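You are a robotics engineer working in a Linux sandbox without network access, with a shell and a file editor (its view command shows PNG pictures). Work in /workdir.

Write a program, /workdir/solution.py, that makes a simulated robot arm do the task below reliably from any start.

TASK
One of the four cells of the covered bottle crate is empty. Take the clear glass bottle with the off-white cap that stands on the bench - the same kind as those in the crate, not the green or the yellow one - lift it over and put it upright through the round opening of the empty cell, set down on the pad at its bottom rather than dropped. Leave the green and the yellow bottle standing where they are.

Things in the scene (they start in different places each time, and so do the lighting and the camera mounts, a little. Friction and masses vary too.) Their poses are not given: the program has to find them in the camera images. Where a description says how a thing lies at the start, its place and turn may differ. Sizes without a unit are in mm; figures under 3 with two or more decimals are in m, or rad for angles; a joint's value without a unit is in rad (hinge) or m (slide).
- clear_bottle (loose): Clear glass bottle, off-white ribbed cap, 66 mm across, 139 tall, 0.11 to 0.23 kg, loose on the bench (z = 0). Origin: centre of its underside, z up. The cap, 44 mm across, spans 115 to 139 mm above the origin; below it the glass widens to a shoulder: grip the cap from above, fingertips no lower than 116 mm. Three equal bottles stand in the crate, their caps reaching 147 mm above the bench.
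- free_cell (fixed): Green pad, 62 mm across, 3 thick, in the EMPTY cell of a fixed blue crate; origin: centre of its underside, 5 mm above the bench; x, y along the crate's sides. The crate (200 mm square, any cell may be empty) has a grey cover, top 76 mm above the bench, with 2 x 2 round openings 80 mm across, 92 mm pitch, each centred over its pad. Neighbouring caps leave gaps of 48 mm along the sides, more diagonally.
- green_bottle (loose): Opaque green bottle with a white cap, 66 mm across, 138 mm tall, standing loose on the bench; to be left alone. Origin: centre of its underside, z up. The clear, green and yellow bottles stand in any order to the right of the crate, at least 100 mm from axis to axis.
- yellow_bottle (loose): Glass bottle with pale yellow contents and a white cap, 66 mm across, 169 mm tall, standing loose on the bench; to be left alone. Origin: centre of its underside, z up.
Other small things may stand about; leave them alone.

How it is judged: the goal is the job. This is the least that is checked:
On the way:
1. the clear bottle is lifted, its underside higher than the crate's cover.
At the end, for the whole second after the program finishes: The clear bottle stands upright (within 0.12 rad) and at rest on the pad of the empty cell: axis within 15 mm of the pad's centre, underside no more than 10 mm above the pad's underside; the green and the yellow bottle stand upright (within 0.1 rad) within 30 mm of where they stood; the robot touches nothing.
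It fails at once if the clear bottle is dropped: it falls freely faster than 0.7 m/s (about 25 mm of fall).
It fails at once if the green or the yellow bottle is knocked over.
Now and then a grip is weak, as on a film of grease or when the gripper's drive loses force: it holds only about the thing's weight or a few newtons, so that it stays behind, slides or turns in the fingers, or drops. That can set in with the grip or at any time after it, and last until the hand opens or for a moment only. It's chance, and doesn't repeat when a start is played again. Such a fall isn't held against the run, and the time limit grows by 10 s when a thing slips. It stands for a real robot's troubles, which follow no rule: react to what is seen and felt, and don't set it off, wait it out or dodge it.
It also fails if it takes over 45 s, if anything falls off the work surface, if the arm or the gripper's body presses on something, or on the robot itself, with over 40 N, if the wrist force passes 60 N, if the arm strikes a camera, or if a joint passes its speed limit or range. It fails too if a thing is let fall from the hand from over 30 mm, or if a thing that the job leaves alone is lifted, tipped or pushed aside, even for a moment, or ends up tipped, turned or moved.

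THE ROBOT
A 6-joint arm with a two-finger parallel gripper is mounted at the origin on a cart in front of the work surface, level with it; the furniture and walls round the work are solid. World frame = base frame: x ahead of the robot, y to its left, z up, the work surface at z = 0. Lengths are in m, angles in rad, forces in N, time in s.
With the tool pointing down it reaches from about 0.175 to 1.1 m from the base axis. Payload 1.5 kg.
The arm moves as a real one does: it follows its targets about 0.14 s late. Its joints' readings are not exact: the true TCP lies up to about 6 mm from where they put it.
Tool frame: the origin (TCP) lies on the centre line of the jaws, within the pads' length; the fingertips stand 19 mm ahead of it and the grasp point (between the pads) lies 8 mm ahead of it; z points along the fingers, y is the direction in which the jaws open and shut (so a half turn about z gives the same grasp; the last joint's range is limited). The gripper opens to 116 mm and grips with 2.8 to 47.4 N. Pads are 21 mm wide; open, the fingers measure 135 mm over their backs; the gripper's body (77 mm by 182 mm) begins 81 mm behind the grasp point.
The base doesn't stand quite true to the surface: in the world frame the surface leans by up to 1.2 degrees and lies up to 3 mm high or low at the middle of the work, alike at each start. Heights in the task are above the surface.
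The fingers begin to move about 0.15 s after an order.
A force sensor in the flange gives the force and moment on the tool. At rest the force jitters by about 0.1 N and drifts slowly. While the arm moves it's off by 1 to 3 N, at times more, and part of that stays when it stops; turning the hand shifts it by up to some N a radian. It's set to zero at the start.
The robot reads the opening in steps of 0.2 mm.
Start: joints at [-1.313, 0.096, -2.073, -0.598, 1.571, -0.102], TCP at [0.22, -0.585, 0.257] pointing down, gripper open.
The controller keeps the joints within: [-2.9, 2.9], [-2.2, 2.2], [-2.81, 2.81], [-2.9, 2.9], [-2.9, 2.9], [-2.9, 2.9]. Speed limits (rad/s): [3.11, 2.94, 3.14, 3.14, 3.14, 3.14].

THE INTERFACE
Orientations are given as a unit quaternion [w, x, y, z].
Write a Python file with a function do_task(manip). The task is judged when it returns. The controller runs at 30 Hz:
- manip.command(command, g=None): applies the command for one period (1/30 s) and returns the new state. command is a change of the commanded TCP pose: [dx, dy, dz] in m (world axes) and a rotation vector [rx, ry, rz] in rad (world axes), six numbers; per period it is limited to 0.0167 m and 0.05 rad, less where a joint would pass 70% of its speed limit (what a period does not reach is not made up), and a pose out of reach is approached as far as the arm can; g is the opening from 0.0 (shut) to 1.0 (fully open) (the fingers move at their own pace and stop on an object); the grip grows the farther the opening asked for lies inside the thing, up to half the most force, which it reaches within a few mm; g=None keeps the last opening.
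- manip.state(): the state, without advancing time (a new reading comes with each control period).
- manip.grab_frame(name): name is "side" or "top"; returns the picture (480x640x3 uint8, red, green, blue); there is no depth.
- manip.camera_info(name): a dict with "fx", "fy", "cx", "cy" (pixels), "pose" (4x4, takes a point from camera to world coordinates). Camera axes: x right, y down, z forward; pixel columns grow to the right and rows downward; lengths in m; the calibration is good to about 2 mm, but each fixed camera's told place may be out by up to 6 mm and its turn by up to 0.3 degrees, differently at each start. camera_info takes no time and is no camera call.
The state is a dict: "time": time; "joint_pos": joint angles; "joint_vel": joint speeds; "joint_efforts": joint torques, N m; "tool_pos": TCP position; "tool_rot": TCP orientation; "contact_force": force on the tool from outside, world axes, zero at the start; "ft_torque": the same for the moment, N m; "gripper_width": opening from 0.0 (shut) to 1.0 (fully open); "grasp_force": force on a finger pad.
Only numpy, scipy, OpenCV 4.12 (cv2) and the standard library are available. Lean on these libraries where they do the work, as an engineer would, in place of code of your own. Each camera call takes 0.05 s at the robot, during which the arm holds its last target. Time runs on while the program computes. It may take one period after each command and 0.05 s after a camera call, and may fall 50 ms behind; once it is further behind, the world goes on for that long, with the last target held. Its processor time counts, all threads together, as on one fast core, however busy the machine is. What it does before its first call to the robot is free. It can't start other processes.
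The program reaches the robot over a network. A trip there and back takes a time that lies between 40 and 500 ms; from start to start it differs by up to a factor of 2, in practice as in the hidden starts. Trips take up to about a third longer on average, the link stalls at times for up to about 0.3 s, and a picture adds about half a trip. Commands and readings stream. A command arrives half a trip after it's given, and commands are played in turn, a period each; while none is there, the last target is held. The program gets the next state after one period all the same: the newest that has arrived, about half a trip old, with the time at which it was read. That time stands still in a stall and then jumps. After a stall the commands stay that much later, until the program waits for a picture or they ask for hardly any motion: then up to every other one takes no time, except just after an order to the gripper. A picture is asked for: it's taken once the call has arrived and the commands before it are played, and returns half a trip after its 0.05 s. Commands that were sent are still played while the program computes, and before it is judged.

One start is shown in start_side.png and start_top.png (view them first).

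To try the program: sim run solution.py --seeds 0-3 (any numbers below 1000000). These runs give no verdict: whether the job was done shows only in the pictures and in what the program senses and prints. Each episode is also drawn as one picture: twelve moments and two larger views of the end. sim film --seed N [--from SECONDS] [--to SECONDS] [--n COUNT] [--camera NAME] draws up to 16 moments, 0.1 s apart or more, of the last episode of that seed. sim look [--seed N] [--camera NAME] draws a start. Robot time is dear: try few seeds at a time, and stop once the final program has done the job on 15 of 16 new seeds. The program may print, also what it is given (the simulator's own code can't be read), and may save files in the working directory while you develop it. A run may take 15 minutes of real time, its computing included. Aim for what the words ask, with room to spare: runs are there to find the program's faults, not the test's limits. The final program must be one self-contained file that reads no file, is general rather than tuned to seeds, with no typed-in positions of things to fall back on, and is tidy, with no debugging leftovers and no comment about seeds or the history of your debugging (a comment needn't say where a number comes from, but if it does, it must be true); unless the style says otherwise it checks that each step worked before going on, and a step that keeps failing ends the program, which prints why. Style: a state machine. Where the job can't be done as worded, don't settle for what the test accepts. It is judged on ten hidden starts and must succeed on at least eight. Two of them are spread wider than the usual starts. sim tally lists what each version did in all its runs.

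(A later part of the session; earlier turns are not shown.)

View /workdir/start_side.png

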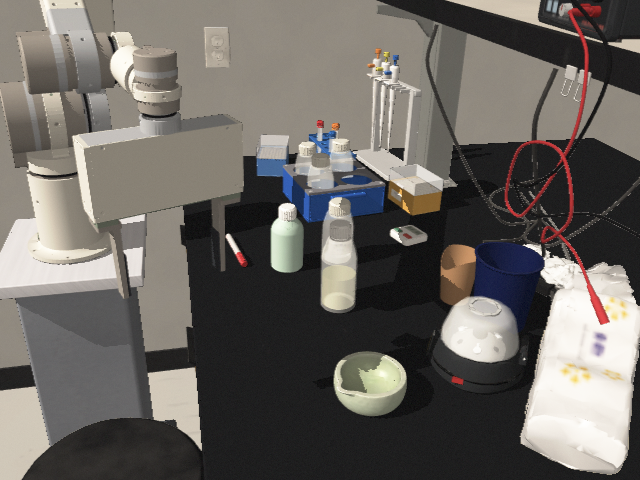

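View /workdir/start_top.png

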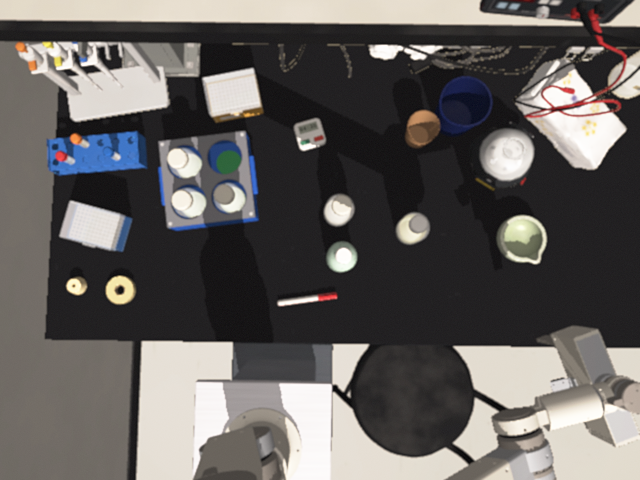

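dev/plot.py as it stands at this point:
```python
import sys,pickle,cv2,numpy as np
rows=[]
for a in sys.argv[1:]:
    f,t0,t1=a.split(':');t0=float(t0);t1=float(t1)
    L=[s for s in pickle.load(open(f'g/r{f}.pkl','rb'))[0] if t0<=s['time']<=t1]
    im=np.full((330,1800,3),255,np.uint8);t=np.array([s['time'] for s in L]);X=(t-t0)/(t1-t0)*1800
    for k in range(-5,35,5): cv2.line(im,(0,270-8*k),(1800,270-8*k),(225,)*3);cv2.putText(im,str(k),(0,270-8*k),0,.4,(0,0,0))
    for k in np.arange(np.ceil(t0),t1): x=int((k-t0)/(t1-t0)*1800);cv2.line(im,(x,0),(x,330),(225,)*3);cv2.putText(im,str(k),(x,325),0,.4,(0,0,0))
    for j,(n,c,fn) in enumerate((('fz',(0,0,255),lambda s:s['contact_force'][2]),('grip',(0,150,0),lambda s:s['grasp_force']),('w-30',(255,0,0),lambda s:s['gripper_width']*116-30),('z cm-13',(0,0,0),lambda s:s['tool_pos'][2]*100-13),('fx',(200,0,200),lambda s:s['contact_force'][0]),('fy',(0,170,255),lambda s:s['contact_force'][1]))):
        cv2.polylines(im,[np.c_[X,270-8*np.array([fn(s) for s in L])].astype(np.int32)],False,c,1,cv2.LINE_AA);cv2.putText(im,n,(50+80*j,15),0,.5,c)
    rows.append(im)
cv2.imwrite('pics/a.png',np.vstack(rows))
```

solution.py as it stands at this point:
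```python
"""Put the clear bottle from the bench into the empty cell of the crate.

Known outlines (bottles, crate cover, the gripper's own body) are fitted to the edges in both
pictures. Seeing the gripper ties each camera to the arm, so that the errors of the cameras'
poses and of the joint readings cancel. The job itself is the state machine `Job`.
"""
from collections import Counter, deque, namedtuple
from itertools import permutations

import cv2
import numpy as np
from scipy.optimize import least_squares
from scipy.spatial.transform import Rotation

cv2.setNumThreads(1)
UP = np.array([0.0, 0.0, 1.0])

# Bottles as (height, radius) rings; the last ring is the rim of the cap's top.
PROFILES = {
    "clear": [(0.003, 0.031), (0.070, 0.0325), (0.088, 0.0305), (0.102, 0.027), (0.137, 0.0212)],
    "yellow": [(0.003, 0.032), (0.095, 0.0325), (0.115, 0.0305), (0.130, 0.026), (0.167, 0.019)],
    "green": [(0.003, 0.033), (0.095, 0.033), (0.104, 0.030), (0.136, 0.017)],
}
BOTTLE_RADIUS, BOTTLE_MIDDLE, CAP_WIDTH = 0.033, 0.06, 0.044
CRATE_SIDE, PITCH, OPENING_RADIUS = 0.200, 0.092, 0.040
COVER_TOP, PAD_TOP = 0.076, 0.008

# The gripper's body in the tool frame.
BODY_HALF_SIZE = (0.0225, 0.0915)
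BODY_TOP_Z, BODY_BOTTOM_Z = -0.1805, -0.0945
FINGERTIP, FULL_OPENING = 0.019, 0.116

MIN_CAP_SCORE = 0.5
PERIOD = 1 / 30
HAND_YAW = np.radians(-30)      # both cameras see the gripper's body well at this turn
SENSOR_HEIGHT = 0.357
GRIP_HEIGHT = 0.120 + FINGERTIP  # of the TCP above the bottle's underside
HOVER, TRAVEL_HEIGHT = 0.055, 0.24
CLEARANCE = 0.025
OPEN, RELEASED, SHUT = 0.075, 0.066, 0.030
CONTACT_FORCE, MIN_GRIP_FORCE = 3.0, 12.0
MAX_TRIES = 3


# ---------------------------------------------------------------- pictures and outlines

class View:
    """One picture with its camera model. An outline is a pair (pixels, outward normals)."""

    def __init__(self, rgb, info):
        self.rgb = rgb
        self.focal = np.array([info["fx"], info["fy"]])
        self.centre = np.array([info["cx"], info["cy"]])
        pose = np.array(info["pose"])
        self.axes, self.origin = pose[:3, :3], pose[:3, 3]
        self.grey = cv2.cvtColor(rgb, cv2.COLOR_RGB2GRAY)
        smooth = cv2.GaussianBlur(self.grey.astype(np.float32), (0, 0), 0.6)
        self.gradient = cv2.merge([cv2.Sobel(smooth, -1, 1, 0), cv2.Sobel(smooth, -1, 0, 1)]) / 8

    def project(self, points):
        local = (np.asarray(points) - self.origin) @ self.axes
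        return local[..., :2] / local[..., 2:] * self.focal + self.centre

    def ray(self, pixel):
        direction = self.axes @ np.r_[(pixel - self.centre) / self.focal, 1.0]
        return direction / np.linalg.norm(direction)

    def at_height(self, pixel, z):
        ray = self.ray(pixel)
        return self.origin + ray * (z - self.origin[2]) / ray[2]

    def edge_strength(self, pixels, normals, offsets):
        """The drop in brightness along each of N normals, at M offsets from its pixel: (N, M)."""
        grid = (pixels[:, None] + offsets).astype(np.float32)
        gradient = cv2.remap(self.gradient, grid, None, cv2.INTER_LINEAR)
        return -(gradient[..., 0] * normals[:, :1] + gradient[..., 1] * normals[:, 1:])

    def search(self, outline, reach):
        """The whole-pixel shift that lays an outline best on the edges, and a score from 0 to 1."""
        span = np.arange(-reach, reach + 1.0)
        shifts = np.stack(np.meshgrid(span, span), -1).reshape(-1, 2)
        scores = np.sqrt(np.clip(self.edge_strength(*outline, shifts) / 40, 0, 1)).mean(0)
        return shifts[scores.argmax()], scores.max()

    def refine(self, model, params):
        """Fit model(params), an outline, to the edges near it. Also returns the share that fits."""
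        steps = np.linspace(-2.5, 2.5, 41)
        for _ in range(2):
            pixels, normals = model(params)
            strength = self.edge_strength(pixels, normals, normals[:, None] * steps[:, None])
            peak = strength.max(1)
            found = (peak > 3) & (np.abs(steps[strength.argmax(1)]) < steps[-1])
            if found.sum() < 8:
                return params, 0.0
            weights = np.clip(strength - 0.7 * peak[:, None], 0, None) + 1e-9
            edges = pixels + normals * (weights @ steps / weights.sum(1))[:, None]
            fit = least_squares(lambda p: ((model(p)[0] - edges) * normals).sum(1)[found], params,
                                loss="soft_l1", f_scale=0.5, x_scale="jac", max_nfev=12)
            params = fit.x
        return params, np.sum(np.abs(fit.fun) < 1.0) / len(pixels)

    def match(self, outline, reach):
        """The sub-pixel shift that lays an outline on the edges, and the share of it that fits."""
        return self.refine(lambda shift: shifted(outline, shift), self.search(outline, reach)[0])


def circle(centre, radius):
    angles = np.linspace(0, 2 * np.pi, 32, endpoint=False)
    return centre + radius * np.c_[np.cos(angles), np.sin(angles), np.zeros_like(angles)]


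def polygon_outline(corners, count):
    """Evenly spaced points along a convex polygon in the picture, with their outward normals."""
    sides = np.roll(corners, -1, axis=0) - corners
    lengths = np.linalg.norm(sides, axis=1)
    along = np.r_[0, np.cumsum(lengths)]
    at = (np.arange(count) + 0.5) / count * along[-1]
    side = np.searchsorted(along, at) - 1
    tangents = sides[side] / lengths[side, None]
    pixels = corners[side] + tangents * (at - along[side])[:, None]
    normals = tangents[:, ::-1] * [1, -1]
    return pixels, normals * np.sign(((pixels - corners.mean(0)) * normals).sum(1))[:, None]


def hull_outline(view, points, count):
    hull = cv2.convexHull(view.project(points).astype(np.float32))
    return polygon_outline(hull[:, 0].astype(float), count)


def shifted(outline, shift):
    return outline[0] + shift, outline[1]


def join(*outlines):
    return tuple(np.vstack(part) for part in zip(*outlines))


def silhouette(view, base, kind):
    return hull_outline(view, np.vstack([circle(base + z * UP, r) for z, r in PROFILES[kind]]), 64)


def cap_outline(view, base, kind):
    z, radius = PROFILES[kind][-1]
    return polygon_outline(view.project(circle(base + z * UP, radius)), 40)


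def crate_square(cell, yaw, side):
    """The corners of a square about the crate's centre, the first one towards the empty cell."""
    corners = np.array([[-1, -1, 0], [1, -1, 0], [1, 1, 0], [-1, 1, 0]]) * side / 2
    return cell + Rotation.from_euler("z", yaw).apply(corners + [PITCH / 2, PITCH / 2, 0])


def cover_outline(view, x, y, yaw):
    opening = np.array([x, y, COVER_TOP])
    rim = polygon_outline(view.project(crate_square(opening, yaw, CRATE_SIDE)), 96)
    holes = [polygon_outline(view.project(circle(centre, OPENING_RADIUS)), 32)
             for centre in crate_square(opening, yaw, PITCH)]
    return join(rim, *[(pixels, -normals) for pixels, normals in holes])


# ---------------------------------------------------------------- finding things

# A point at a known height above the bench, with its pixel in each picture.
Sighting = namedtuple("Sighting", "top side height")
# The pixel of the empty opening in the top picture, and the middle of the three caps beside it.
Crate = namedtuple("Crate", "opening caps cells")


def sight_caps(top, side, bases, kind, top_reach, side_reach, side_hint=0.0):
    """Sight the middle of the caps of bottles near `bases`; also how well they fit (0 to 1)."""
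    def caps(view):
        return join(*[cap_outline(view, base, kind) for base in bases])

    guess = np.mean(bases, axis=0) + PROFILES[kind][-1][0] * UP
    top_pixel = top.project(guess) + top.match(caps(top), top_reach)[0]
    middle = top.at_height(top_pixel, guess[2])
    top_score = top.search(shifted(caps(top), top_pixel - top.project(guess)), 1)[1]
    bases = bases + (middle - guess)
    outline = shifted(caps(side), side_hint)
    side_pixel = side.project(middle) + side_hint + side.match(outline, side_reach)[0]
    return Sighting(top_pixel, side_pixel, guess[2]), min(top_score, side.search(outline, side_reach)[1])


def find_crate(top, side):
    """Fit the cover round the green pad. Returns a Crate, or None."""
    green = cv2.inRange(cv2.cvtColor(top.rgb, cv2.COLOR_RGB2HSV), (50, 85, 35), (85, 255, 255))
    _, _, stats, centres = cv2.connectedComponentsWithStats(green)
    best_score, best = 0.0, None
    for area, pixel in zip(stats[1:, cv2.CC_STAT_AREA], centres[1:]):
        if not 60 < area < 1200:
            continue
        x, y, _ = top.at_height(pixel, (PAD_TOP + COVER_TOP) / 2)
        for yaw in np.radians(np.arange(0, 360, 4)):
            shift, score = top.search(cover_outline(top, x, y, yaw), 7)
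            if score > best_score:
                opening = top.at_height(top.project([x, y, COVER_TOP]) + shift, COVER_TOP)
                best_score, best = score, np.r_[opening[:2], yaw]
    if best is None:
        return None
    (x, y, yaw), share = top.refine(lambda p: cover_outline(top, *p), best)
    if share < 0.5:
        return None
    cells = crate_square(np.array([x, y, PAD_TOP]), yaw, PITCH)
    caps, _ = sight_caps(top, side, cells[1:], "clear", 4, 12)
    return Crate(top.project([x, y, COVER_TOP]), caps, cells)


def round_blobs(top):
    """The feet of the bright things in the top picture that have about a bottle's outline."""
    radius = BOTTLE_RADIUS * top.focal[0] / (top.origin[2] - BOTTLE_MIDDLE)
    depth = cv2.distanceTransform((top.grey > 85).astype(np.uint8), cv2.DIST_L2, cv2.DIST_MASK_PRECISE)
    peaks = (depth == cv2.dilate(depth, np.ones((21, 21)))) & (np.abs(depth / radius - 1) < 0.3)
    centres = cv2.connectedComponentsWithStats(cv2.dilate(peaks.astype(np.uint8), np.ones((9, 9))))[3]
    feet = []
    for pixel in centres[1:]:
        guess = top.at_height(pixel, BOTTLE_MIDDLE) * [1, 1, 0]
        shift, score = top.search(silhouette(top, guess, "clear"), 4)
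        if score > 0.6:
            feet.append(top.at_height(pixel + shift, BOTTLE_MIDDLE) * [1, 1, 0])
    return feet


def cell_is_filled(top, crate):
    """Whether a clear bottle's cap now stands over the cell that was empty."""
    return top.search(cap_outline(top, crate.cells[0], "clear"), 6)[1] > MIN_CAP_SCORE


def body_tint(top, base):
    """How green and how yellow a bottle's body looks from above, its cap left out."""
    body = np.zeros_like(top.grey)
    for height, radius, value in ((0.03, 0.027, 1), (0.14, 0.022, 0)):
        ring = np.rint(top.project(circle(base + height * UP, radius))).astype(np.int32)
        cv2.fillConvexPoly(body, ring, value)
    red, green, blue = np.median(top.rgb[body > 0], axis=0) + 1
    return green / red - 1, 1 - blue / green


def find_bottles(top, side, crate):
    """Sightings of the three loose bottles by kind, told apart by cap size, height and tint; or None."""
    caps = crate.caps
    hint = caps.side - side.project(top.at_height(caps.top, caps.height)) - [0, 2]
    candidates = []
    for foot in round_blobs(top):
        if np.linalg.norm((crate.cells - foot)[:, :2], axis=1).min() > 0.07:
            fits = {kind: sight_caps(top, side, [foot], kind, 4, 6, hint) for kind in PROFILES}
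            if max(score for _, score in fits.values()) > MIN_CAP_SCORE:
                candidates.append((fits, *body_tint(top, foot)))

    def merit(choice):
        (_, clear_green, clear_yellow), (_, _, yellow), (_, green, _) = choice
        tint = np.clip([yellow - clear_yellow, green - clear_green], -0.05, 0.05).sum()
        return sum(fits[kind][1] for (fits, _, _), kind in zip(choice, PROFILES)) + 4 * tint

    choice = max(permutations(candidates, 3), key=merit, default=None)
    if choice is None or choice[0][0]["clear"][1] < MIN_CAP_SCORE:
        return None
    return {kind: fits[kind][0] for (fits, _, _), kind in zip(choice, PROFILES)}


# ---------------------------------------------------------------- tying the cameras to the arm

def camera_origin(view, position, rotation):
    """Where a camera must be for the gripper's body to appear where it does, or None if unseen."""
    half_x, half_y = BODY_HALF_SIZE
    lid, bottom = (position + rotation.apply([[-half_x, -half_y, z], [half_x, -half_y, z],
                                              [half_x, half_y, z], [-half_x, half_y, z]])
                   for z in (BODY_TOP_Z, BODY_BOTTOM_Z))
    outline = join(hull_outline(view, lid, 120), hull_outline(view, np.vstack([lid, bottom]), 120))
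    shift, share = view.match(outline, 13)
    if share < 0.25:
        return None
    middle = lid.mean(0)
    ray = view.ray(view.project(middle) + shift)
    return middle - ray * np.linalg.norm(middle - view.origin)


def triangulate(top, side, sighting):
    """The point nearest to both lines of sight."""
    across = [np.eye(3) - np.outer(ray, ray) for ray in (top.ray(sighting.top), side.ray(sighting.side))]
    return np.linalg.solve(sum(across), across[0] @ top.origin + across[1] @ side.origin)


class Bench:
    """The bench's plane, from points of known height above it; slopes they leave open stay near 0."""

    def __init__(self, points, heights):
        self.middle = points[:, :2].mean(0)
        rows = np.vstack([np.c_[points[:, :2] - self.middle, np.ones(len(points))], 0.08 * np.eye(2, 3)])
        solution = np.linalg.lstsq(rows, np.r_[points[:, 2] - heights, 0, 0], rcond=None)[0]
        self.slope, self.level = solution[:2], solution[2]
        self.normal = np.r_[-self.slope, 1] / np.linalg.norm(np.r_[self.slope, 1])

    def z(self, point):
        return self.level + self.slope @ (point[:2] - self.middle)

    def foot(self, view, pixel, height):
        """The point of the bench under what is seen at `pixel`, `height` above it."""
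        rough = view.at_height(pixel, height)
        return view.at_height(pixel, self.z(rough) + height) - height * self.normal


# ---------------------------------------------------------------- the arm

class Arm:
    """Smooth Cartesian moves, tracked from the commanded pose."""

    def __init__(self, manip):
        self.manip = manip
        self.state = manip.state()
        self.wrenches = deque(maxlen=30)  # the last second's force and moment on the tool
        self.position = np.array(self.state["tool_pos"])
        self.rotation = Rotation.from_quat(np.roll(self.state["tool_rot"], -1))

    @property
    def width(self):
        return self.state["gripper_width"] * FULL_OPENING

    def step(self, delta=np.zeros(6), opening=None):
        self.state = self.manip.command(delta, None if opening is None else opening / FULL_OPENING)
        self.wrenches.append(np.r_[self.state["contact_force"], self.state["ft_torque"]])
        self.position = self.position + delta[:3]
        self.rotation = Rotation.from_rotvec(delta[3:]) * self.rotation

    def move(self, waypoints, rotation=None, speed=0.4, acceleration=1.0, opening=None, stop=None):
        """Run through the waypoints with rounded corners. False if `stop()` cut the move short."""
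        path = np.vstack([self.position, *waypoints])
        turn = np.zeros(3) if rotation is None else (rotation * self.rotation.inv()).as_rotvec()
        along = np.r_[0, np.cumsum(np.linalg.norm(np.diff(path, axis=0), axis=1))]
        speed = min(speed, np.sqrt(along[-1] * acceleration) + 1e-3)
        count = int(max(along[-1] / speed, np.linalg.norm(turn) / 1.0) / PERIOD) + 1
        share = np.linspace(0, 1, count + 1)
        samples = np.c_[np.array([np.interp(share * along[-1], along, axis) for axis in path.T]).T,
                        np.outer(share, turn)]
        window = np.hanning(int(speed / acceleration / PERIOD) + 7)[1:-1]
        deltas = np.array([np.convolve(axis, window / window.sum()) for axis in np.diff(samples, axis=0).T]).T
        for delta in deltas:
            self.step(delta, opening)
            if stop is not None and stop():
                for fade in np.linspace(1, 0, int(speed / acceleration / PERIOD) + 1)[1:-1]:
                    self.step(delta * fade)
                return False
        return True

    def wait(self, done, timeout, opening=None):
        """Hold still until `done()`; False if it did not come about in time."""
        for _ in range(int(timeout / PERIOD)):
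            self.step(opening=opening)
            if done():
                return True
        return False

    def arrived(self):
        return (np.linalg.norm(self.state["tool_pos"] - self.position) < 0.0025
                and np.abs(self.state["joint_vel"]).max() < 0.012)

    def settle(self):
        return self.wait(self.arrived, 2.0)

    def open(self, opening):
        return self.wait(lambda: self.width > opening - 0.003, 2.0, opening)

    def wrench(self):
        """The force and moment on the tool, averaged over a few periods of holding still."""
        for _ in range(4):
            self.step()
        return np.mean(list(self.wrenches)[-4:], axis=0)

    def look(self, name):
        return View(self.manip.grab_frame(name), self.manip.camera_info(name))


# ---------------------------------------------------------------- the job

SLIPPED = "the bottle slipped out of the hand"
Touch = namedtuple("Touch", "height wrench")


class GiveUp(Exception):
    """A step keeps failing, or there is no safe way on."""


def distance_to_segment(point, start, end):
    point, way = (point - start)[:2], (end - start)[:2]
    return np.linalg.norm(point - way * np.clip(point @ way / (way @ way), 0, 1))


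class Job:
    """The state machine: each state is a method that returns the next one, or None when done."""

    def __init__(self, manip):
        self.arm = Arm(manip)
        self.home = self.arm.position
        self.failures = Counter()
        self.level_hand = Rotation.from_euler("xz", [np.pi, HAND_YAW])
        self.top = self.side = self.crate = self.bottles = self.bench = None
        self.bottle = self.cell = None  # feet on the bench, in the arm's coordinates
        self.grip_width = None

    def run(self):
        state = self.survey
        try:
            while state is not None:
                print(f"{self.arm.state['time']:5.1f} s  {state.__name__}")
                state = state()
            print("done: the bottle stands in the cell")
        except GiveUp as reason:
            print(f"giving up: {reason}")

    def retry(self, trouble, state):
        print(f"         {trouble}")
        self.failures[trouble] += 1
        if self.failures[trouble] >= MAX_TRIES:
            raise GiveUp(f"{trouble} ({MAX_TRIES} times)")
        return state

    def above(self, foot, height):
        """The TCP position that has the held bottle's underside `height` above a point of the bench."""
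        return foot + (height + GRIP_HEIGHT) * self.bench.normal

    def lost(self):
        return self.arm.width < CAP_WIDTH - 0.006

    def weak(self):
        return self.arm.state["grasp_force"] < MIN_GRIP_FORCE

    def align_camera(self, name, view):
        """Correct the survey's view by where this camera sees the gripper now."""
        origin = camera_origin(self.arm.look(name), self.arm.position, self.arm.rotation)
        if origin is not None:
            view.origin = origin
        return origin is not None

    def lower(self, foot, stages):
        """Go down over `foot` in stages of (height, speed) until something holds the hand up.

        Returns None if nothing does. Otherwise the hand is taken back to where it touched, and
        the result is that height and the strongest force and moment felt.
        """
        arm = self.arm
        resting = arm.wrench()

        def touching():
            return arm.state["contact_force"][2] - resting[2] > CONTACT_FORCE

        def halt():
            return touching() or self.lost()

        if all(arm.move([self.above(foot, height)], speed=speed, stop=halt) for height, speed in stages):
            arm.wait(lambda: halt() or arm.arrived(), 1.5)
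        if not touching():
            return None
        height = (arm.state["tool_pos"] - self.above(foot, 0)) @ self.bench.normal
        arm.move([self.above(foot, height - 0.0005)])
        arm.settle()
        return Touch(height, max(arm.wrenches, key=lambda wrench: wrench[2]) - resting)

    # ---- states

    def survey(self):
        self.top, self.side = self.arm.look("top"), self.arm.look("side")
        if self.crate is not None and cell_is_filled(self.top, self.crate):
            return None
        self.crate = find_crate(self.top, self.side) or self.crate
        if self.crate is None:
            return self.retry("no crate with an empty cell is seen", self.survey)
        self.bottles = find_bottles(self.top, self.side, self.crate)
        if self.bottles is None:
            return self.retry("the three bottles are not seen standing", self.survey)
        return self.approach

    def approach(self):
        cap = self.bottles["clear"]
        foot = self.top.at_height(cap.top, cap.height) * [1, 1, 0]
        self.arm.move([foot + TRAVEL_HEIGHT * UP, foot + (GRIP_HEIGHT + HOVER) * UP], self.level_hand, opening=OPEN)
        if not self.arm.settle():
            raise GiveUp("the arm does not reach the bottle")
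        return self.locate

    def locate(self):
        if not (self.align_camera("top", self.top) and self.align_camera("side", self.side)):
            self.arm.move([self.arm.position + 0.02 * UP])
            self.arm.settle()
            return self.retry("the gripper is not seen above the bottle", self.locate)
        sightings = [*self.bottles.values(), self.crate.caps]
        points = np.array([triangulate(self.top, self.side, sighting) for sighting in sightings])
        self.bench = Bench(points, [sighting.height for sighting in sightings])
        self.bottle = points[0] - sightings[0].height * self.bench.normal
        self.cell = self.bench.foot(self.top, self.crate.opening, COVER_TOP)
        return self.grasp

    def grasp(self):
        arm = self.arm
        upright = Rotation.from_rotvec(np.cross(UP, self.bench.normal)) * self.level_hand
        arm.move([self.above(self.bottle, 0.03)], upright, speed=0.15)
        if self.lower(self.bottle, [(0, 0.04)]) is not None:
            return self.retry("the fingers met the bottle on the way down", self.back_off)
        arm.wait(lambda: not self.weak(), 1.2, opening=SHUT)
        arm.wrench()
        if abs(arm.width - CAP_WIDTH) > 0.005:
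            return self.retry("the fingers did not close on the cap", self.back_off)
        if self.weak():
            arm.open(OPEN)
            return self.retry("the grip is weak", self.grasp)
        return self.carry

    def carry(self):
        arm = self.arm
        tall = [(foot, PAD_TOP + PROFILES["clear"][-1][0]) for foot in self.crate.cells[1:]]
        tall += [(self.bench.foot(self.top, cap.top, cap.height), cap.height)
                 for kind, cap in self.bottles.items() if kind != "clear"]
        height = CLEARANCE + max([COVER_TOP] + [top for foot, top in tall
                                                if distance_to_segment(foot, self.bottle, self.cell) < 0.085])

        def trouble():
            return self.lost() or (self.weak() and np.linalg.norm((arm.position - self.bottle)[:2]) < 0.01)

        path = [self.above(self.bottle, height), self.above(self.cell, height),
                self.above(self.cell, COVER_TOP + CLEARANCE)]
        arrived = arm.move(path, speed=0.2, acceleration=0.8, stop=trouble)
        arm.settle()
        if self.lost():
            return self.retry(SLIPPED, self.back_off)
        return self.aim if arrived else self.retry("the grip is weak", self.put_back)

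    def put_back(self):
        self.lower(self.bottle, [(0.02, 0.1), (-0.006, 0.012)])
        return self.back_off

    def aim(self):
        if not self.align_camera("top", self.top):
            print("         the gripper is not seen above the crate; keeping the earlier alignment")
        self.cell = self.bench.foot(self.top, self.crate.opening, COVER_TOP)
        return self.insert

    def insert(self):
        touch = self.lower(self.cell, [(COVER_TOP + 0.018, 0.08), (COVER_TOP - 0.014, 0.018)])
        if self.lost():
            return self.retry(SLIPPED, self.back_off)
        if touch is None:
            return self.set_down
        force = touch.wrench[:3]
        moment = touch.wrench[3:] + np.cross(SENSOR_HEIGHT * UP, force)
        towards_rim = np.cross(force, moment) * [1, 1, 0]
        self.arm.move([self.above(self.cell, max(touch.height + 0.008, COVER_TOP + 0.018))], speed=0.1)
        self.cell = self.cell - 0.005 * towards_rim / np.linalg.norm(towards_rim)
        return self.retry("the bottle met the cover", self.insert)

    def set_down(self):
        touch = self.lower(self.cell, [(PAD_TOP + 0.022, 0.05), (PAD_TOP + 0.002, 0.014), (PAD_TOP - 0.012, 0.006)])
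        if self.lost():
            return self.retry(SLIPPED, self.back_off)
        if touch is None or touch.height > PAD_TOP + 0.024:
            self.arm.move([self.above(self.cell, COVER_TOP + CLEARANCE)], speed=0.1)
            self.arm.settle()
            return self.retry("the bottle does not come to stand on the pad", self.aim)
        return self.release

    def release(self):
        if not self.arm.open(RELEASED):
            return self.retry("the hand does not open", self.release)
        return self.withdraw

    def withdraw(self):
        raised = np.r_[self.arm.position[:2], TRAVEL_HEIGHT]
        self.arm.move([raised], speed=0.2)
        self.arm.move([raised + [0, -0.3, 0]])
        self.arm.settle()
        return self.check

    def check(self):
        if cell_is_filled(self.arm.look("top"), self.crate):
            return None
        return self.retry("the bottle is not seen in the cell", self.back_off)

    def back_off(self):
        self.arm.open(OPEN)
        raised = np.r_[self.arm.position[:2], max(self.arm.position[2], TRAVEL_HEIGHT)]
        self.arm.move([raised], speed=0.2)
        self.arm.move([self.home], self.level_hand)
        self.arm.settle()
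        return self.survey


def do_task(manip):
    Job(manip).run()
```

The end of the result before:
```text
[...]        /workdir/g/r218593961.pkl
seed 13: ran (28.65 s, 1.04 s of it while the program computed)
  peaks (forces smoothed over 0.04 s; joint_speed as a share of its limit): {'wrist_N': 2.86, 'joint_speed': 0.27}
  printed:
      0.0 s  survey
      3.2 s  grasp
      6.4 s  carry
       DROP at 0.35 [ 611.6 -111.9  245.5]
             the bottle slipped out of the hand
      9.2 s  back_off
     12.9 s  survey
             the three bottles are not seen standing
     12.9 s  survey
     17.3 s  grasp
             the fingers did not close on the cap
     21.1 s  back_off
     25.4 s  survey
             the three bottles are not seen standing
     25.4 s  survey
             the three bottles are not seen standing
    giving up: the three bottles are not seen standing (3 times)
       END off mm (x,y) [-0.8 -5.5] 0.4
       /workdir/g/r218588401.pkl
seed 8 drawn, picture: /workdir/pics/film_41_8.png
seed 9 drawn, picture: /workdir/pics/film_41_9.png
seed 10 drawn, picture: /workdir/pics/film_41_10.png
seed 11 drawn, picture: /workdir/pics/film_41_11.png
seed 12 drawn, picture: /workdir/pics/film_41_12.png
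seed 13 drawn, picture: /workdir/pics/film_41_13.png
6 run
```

```bash
cd /workdir; cat > dev/last.py <<'E'
import pickle,sys,cv2,numpy as np
o=[]
for f in sys.argv[1:]:
    L,P=pickle.load(open(f'g/r{f}.pkl','rb'))
    T=[p for p in P if p[0]=='top' and p[3][1]<-.55]
    o.append(np.vstack([cv2.resize(t[1][70:370,110:510,::-1],None,fx=1.5,fy=1.5) for t in (T[1],)]))
while len(o)%3:o.append(o[0]*0)
cv2.imwrite('pics/a.png',np.vstack([np.hstack(o[i:i+3]) for i in range(0,len(o),3)]))
E
python3 dev/last.py 218562386 218568325 218560006 218577547 218593961 218588401; sim film --seed 13 --from 7.8 --to 9.4 --n 12 --camera side
```

View /workdir/pics/a.png

```text
picture: /workdir/pics/part_1_13.png
```

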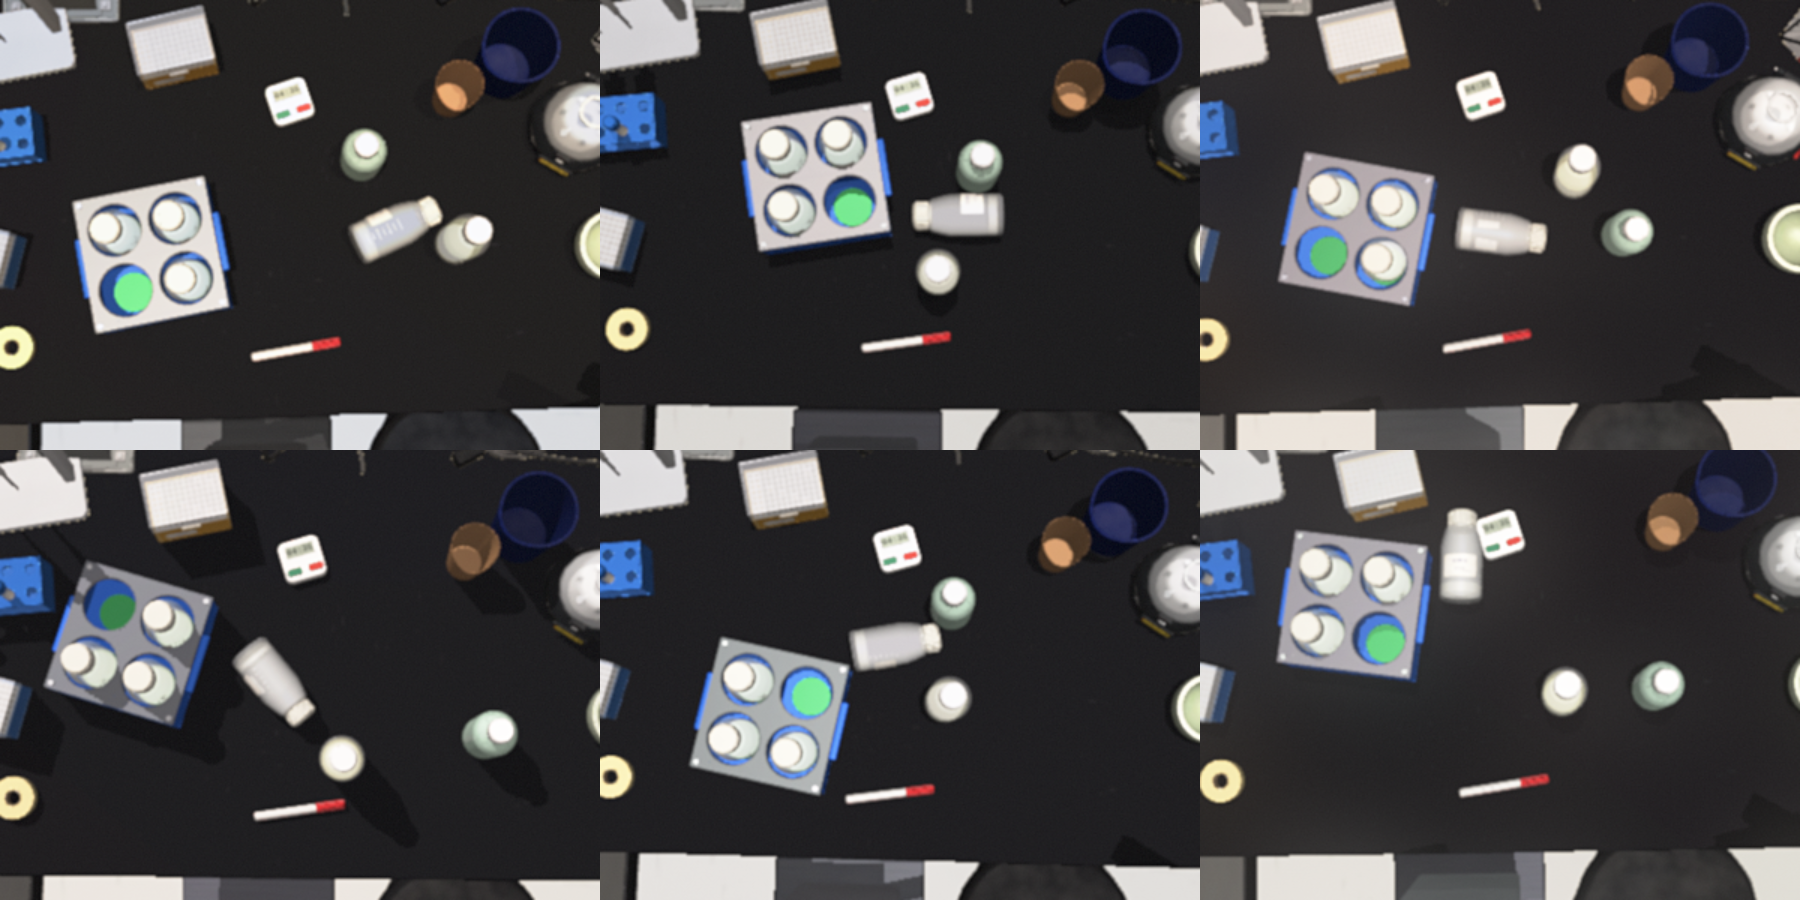

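```bash
cd /workdir; python3 - <<'E'
s=open('dev/part_vision.py').read()
s=s.replace("if score > 0.6:","if score > 0.74:")
s=s.replace('''def crate_square(''','''def horizontal(heading):
    return np.array([np.cos(heading), np.sin(heading), 0.0])


def lying_outline(view, x, y, heading):
    """The clear bottle on its side, its middle over (x, y) and its cap towards `heading`."""
    rings = np.vstack([circle((z - BOTTLE_MIDDLE) * UP, radius) for z, radius in PROFILES["clear"]])
    turn = Rotation.from_euler("yz", [np.pi / 2, heading])
    return hull_outline(view, turn.apply(rings) + [x, y, BOTTLE_RADIUS], 96)


def crate_square(''')
s=s.replace('''def cell_is_filled(''','''def find_lying(top, before):
    """The clear bottle lying where the earlier picture was dark: (pixel of its middle, heading) or None."""
    appeared = cv2.morphologyEx((cv2.subtract(top.grey, before.grey) > 50).astype(np.uint8),
                                cv2.MORPH_OPEN, np.ones((7, 7)))
    _, _, stats, centres = cv2.connectedComponentsWithStats(appeared)
    best_score, best = 0.7, None
    for area, pixel in zip(stats[1:, cv2.CC_STAT_AREA], centres[1:]):
        if not 400 < area < 3000:
            continue
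        x, y, _ = top.at_height(pixel, BOTTLE_RADIUS)
        for heading in np.radians(np.arange(0, 360, 6)):
            shift, score = top.search(lying_outline(top, x, y, heading), 15)
            if score > best_score:
                best_score, best = score, np.r_[top.at_height(pixel + shift, BOTTLE_RADIUS)[:2], heading]
    if best is None:
        return None
    (x, y, heading), share = top.refine(lambda p: lying_outline(top, *p), best)
    print(best_score, share)
    return (top.project([x, y, BOTTLE_RADIUS]), heading) if share > 0.4 else None


def cell_is_filled(''')
open('dev/part_vision.py','w').write(s)
E
cat > dev/t6.py <<'E'
import sys,pickle,time; sys.path.insert(0,'dev')
from part_vision import *
o=[]
for f in '218562386 218568325 218560006 218577547 218593961 218588401 218347434 218340420'.split():
    L,P=pickle.load(open(f'g/r{f}.pkl','rb'))
    T=[View(p[1],p[2]) for p in P if p[0]=='top' and p[3][1]<-.55];S=[View(p[1],p[2]) for p in P if p[0]=='side' and p[3][1]<-.55]
    t=time.process_time();r=find_lying(T[1],T[0]);print(f,r,time.process_time()-t,find_bottles(T[1],S[1],find_crate(T[0],S[0])) is not None)
    if r:
        v=T[1];c=r[0].round()-50;k=5
        im=cv2.warpAffine(v.rgb[...,::-1],np.array([[k,0,-c[0]*k],[0,k,-c[1]*k]],float),(500,500),flags=cv2.INTER_CUBIC)
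        for u in (lying_outline(v,*v.at_height(r[0],.033)[:2],r[1])[0]-c)*k: cv2.circle(im,tuple(u.round().astype(int).tolist()),1,(0,0,255),-1)
        o.append(im)
while len(o)%3:o.append(o[0]*0)
cv2.imwrite('pics/a.png',np.vstack([np.hstack(o[i:i+3]) for i in range(0,len(o),3)]))
E
python3 dev/t6.py
```

View /workdir/pics/a.png

```text
0.9742213253568756 0.9479166666666666
218562386 (array([370.99702324, 222.04925275]), np.float64(5.124766245641562)) 0.35293767499999995 False
0.9426218541136587 0.875
218568325 (array([352.13716525, 212.63487916]), np.float64(1.5707963267948966)) 0.3482419849999998 False
0.8933173618575418 0.6666666666666666
218560006 (array([306.59513831, 224.248114  ]), np.float64(4.50294947014537)) 0.2304945690000002 False
0.9475519121804322 0.9166666666666666
218577547 (array([290.43918494, 222.02045616]), np.float64(3.8751992832723032)) 0.3694937310000004 False
0.9389503887322374 0.875
218593961 (array([302.33863764, 199.84430552]), np.float64(4.924156009770621)) 0.23436511000000015 False
0.7464146939569883 0.6145833333333334
218588401 (array([283.73185039, 142.94274511]), np.float64(0.0)) 0.23229659000000025 False
218347434 None 0.11149545299999986 True
218340420 None 0.11204332400000006 True
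```

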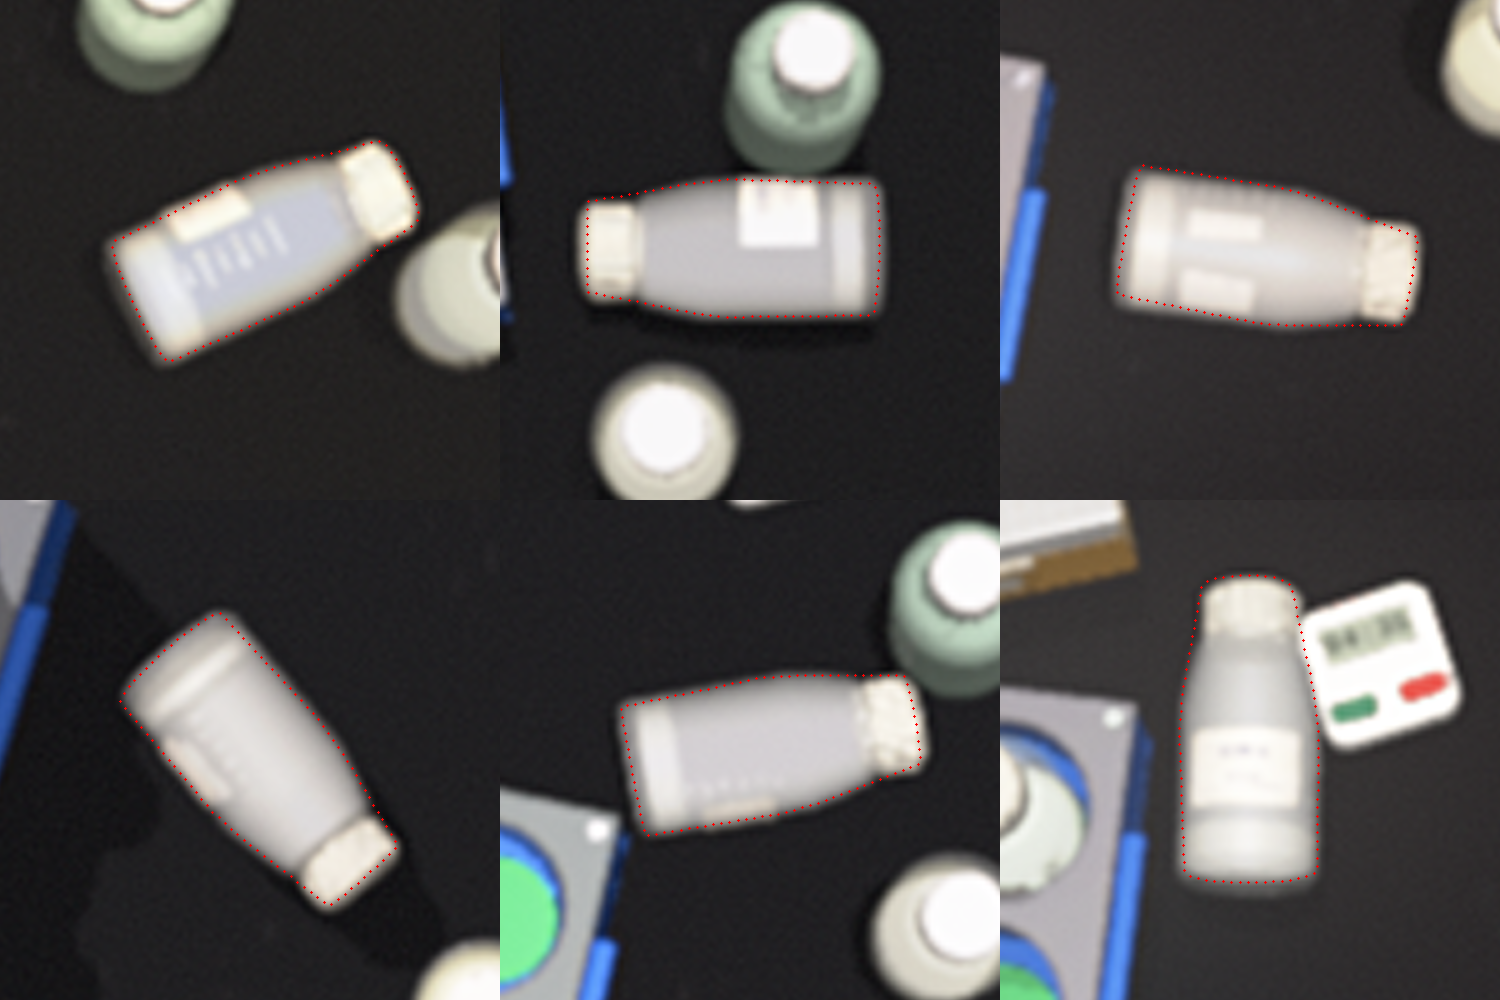

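```bash
cd /workdir; python3 - <<'E'
s=open('dev/part_vision.py').read()
s=s.replace('''    hull = cv2.convexHull(view.project(points).astype(np.float32))
    return polygon_outline(hull[:, 0].astype(float), count)
''','''    pixels = view.project(points)
    return polygon_outline(pixels[ConvexHull(pixels).vertices], count)
''').replace("from scipy.spatial.transform","from scipy.spatial import ConvexHull\nfrom scipy.spatial.transform")
s=s.replace("    print(best_score, share)\n","")
s=s.replace('''        for _ in range(2):
            pixels, normals = model(params)
''','''        for _ in range(2):
            pixels, normals = model(params)
''')
s=s.replace('''    rings = np.vstack([circle((z - BOTTLE_MIDDLE) * UP, radius) for z, radius in PROFILES["clear"]])
    turn = Rotation.from_euler("yz", [np.pi / 2, heading])
    return hull_outline(view, turn.apply(rings) + [x, y, BOTTLE_RADIUS], 96)
''','''    half = np.array([(z - BOTTLE_MIDDLE, radius, 0) for z, radius in PROFILES["clear"]])
    section = Rotation.from_euler("z", heading).apply(np.vstack([half, half[::-1] * [1, -1, 1]]))
    return polygon_outline(view.project(section + [x, y, BOTTLE_RADIUS]), 96)
''')
open('dev/part_vision.py','w').write(s)
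s=open('dev/part_job.py').read()
s=s.replace('''        self.top, self.side = self.arm.look("top"), self.arm.look("side")
''','''        top = self.arm.look("top")
        if self.bench is not None:
            self.lying = find_lying(top, self.top)
            if self.lying is not None:
                return self.stand_up
        self.top, self.side = top, self.arm.look("side")
''')
s=s.replace('''    def back_off(''','''    def stand_up(self):
        arm, up = self.arm, self.bench.normal
        pixel, heading = self.lying
        along = horizontal(heading)
        along -= up * (up @ along)
        rim = self.bench.foot(self.top, pixel, BOTTLE_RADIUS) - BOTTLE_MIDDLE * along
        yaw = (heading + 0.2 + np.pi / 2) % np.pi - np.pi / 2 - 0.2
        hand = Rotation.from_euler("xz", [np.pi, yaw])
        def tcp(a):
            return rim + (PINCH * np.cos(a) - BOTTLE_RADIUS * np.sin(a)) * along + (PINCH * np.sin(a) + BOTTLE_RADIUS * np.cos(a) + 0.011) * up
        arm.move([tcp(0) + 0.2 * up], hand, opening=OPEN)
        arm.move([tcp(0)], speed=0.2)
        arm.settle()
        arm.wait(lambda: arm.width < 0.048, 1, 0.047)
        opening = 0.047
        while arm.state["grasp_force"] < 1 and opening > 0.035:
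            opening -= 0.0002
            arm.step(opening=opening)
        opening = arm.width - 0.0003
        arm.wait(lambda: False, 0.6, opening)
        print(opening, arm.width, arm.state["grasp_force"])
        arm.move([tcp(a) for a in np.linspace(0, np.pi / 2, 20)], speed=0.1)
        arm.settle()
        print(arm.width, arm.state["grasp_force"])
        arm.look("side")
        arm.open(OPEN)
        arm.wait(lambda: False, 1)
        raise GiveUp("x")

    def back_off(''').replace("SLIPPED =","PINCH = 0.130\nSLIPPED =")
open('dev/part_job.py','w').write(s)
E
python3 dev/t6.py; cat dev/part_vision.py dev/part_job.py > solution.py
(cat solution.py; echo "TOUCH=False;FRACS=[.15,.35,.55,.75]"; cat dev/wrap.py dev/drop.py) > dev/run.py; sim run dev/run.py --seeds 11 | grep -Ev "slope|gf|aim|insert|approach|locate"
```

```text
218562386 (array([370.17005687, 222.33646383]), np.float64(5.118237328361668)) 0.3028066869999999 False
218568325 (array([351.24858998, 212.68944566]), np.float64(1.5945854921601397)) 0.29913194499999984 False
218560006 (array([306.67923114, 224.644336  ]), np.float64(4.556474278326375)) 0.20227375800000025 False
218577547 (array([289.50923916, 220.69996601]), np.float64(3.846496146227862)) 0.305638788 False
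218593961 (array([302.4863269 , 199.75523007]), np.float64(4.914273378764044)) 0.2027276480000002 False
218588401 (array([283.95031949, 143.77750192]), np.float64(-0.03543326232909653)) 0.20123747700000028 False
218347434 None 0.09860796800000005 True
218340420 None 0.10150348900000017 True
seed 11: ran (26.23 s, 0.53 s of it while the program computed)
  peaks (forces smoothed over 0.04 s; joint_speed as a share of its limit): {'wrist_N': 2.33, 'joint_speed': 0.26}
  printed:
      0.0 s  survey
      2.8 s  grasp
      6.0 s  carry
       DROP at 0.55 [589.9  -1.1 313. ]
             the bottle slipped out of the hand
      9.5 s  back_off
     13.4 s  survey
     13.4 s  stand_up
    0.043639424237200485 0.04376845371487675 3.0858069137320854
    0.043597483192553015 0.0
    giving up: x
       END off mm (x,y) [12.8  8. ] 0.25
       /workdir/g/r218749739.pkl
seed 11 drawn, picture: /workdir/pics/film_42_11.png
1 run
```

```bash
cd /workdir; sim film --seed 11 --from 18.5 --to 25.5 --n 12 --camera side; python3 dev/plot.py 218749739:16:26
```

View /workdir/pics/a.png

View /workdir/pics/part_2_11.png

```text
picture: /workdir/pics/part_2_11.png
```

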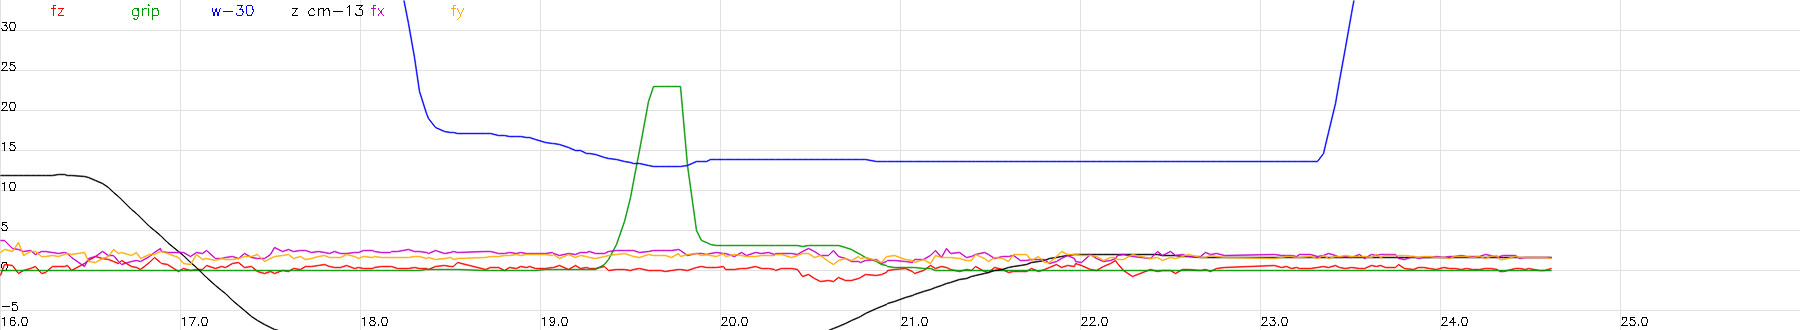

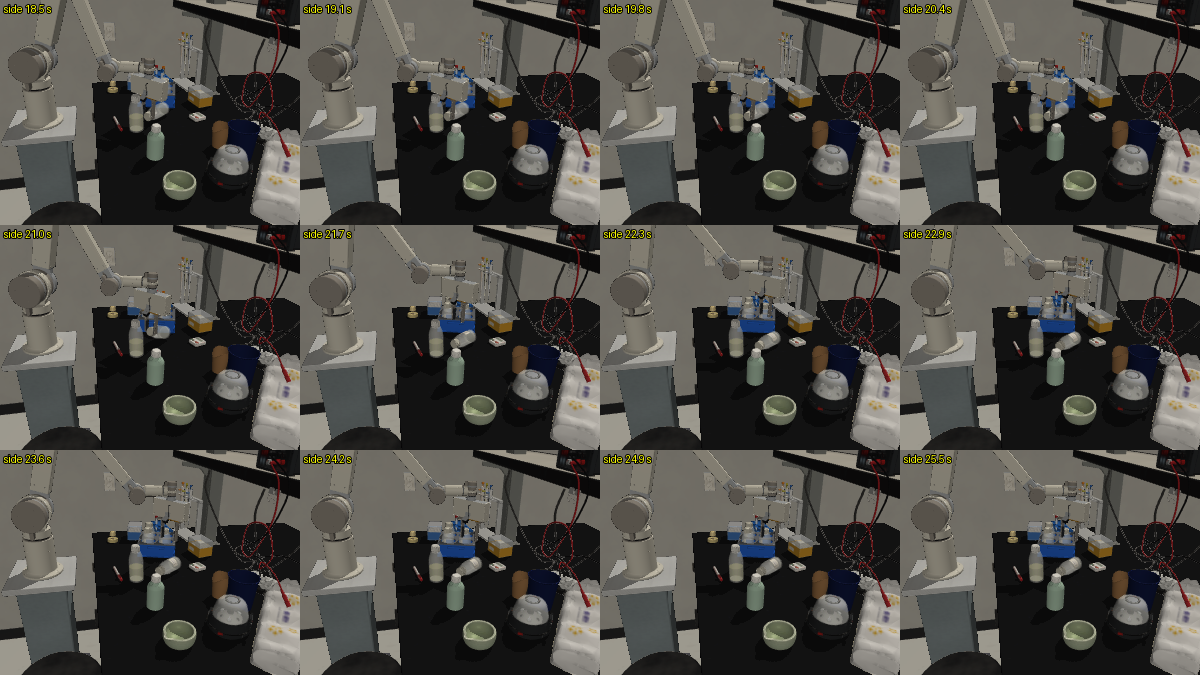

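```bash
cd /workdir; python3 - <<'E'
s=open('dev/part_job.py').read()
a=s.index("    def stand_up(");b=s.index("    def back_off(")
s=s[:a]+'''    def stand_up(self):
        raise GiveUp("the bottle lies on its side")

'''+s[b:]
s=s.replace("PINCH = 0.130\n","").replace("speed=0.2, acceleration=0.8, stop=trouble","speed=0.28, acceleration=1.0, stop=trouble")
open('dev/part_job.py','w').write(s)
E
cat dev/part_vision.py dev/part_job.py > solution.py
(cat solution.py; echo "TOUCH=False"; cat dev/wrap.py) > dev/run.py; sim run dev/run.py --seeds 14-25 | grep -Ev "s  (aim|insert|approach|locate|survey|grasp|carry|set_down|release|withdraw|check)|drawn"
```

```text
seed 14: ran (22.46 s, 0.21 s of it while the program computed)
  peaks (forces smoothed over 0.04 s; joint_speed as a share of its limit): {'wrist_N': 19.9, 'joint_speed': 0.32}
  printed:
       slope [  5.2 -14.4] bottle [ 570.3 -421.8   10.5] cell [394.6 203.3   0.4] miss [ 0.7 -0.1  0.2]
       w 42.4 gf 23.6
       pad h 0.7
    done: the bottle stands in the cell
       END off mm (x,y) [-0.2  0.9] 0.98
       /workdir/g/r218815433.pkl
seed 15: ran (21.06 s, 0.21 s of it while the program computed)
  peaks (forces smoothed over 0.04 s; joint_speed as a share of its limit): {'wrist_N': 8.66, 'joint_speed': 0.23}
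  printed:
       slope [ -0.8 -12.8] bottle [ 554.4 -228.5    6.3] cell [576.9 183.7   0.7] miss [-0.7  0.2  0.2]
       w 42.6 gf 23.7
       pad h 1.1
    done: the bottle stands in the cell
       END off mm (x,y) [-0.6 -0.8] 1.0
       /workdir/g/r218815679.pkl
seed 16: ran (19.3 s, 0.22 s of it while the program computed)
  peaks (forces smoothed over 0.04 s; joint_speed as a share of its limit): {'wrist_N': 6.51, 'joint_speed': 0.24}
  printed:
       slope [  2.6 -12.7] bottle [ 485.8 -232.8    5.5] cell [607.3  80.5   1.9] miss [-0.2  0.  -0.1]
       w 42.4 gf 23.6
       pad h 0.9
    done: the bottle stands in the cell
       END off mm (x,y) [-1.8  1.8] 1.0
       /workdir/g/r218819291.pkl
seed 17: ran (35.08 s, 0.52 s of it while the program computed)
  peaks (forces smoothed over 0.04 s; joint_speed as a share of its limit): {'wrist_N': 15.06, 'joint_speed': 0.25}
  printed:
       slope [  2.5 -15. ] bottle [ 500.6 -200.7    4.5] cell [592.   19.4   1.2] miss [-1.   0.2  0.2]
       w 42.6 gf 23.7
             the grip is weak
      7.1 s  put_back
     10.0 s  back_off
       slope [  2.2 -14.5] bottle [ 501.5 -198.9    4.9] cell [592.   19.1   1.9] miss [-0.2  0.   0. ]
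       w 42.6 gf 23.7
       pad h 1.4
    done: the bottle stands in the cell
       END off mm (x,y) [-0.4  1.9] 1.0
       /workdir/g/r218831622.pkl
seed 18: ran (21.1 s, 0.21 s of it while the program computed)
  peaks (forces smoothed over 0.04 s; joint_speed as a share of its limit): {'wrist_N': 13.63, 'joint_speed': 0.29}
  printed:
       slope [-0.3 -9.9] bottle [ 414.9 -287.9    7.1] cell [439.3 152.2   2.8] miss [ 0.  -0.  -0.1]
       w 42.7 gf 23.6
       pad h 3.5
    done: the bottle stands in the cell
       END off mm (x,y) [-3.7 -4.6] 0.92
       /workdir/g/r218840433.pkl
seed 19: ran (22.22 s, 0.2 s of it while the program computed)
  peaks (forces smoothed over 0.04 s; joint_speed as a share of its limit): {'wrist_N': 15.99, 'joint_speed': 0.26}
  printed:
       slope [ -0.9 -11.5] bottle [ 583.9 -296.9    7. ] cell [477.6 228.7   0.8] miss [-1.   0.3  0.3]
       w 42.2 gf 23.5
       pad h -1.0
    done: the bottle stands in the cell
       END off mm (x,y) [1.2 1.1] 1.0
       /workdir/g/r218840477.pkl
seed 20: ran (19.2 s, 0.21 s of it while the program computed)
  peaks (forces smoothed over 0.04 s; joint_speed as a share of its limit): {'wrist_N': 10.12, 'joint_speed': 0.28}
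  printed:
       slope [  5.  -20.8] bottle [ 516.7 -274.1    6.8] cell [441.1  88.8  -1.2] miss [ 0.2 -0.   0.1]
       w 43.1 gf 23.6
       pad h 3.0
    done: the bottle stands in the cell
       END off mm (x,y) [-2.3  2.1] 0.68
       /workdir/g/r218841997.pkl
seed 21: ran (21.42 s, 0.22 s of it while the program computed)
  peaks (forces smoothed over 0.04 s; joint_speed as a share of its limit): {'wrist_N': 14.01, 'joint_speed': 0.22}
  printed:
       slope [ -1.9 -14.1] bottle [ 461.8 -476.5    9.6] cell [506.4 -26.1   3.2] miss [-0.3  0.  -0.1]
       w 42.9 gf 23.6
       pad h 0.7
    done: the bottle stands in the cell
       END off mm (x,y) [-1.4  1.1] 0.88
       /workdir/g/r218857543.pkl
seed 22: ran (21.52 s, 0.22 s of it while the program computed)
  peaks (forces smoothed over 0.04 s; joint_speed as a share of its limit): {'wrist_N': 18.21, 'joint_speed': 0.25}
  printed:
       slope [  2.8 -10.6] bottle [ 647.1 -218.4    6.9] cell [505.4 163.1   2.5] miss [-0.9  0.2 -0.1]
       w 43.1 gf 23.6
       pad h 11.2
    done: the bottle stands in the cell
       END off mm (x,y) [7.9 2.4] 1.0
       /workdir/g/r218874962.pkl
seed 23: ran (19.52 s, 0.23 s of it while the program computed)
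  peaks (forces smoothed over 0.04 s; joint_speed as a share of its limit): {'wrist_N': 14.12, 'joint_speed': 0.26}
  printed:
       slope [-0.5 -8.2] bottle [ 448.9 -134.3    4.6] cell [538.3  12.4   3.4] miss [-2.9  0.4 -0. ]
       w 42.9 gf 23.7
       pad h 0.7
    done: the bottle stands in the cell
       END off mm (x,y) [0.7 2.2] 0.8
       /workdir/g/r218864213.pkl
seed 24: ran (19.67 s, 0.22 s of it while the program computed)
  peaks (forces smoothed over 0.04 s; joint_speed as a share of its limit): {'wrist_N': 11.57, 'joint_speed': 0.25}
  printed:
       slope [  3.4 -16.4] bottle [ 428.5 -268.     5.5] cell [551.8 -18.1   1.7] miss [-0.2  0.   0.2]
       w 42.9 gf 23.7
       pad h 2.1
    done: the bottle stands in the cell
       END off mm (x,y) [0.4 3. ] 0.92
       /workdir/g/r218867456.pkl
seed 25: ran (20.41 s, 0.22 s of it while the program computed)
  peaks (forces smoothed over 0.04 s; joint_speed as a share of its limit): {'wrist_N': 9.76, 'joint_speed': 0.3}
  printed:
       slope [ -0.2 -11.3] bottle [ 500.1 -130.     5.3] cell [427.3 183.1   1.7] miss [-0.6  0.1  0.1]
       w 42.6 gf 23.6
       pad h -0.1
    done: the bottle stands in the cell
       END off mm (x,y) [0.1 0.8] 0.9
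       /workdir/g/r218881689.pkl
12 run
```

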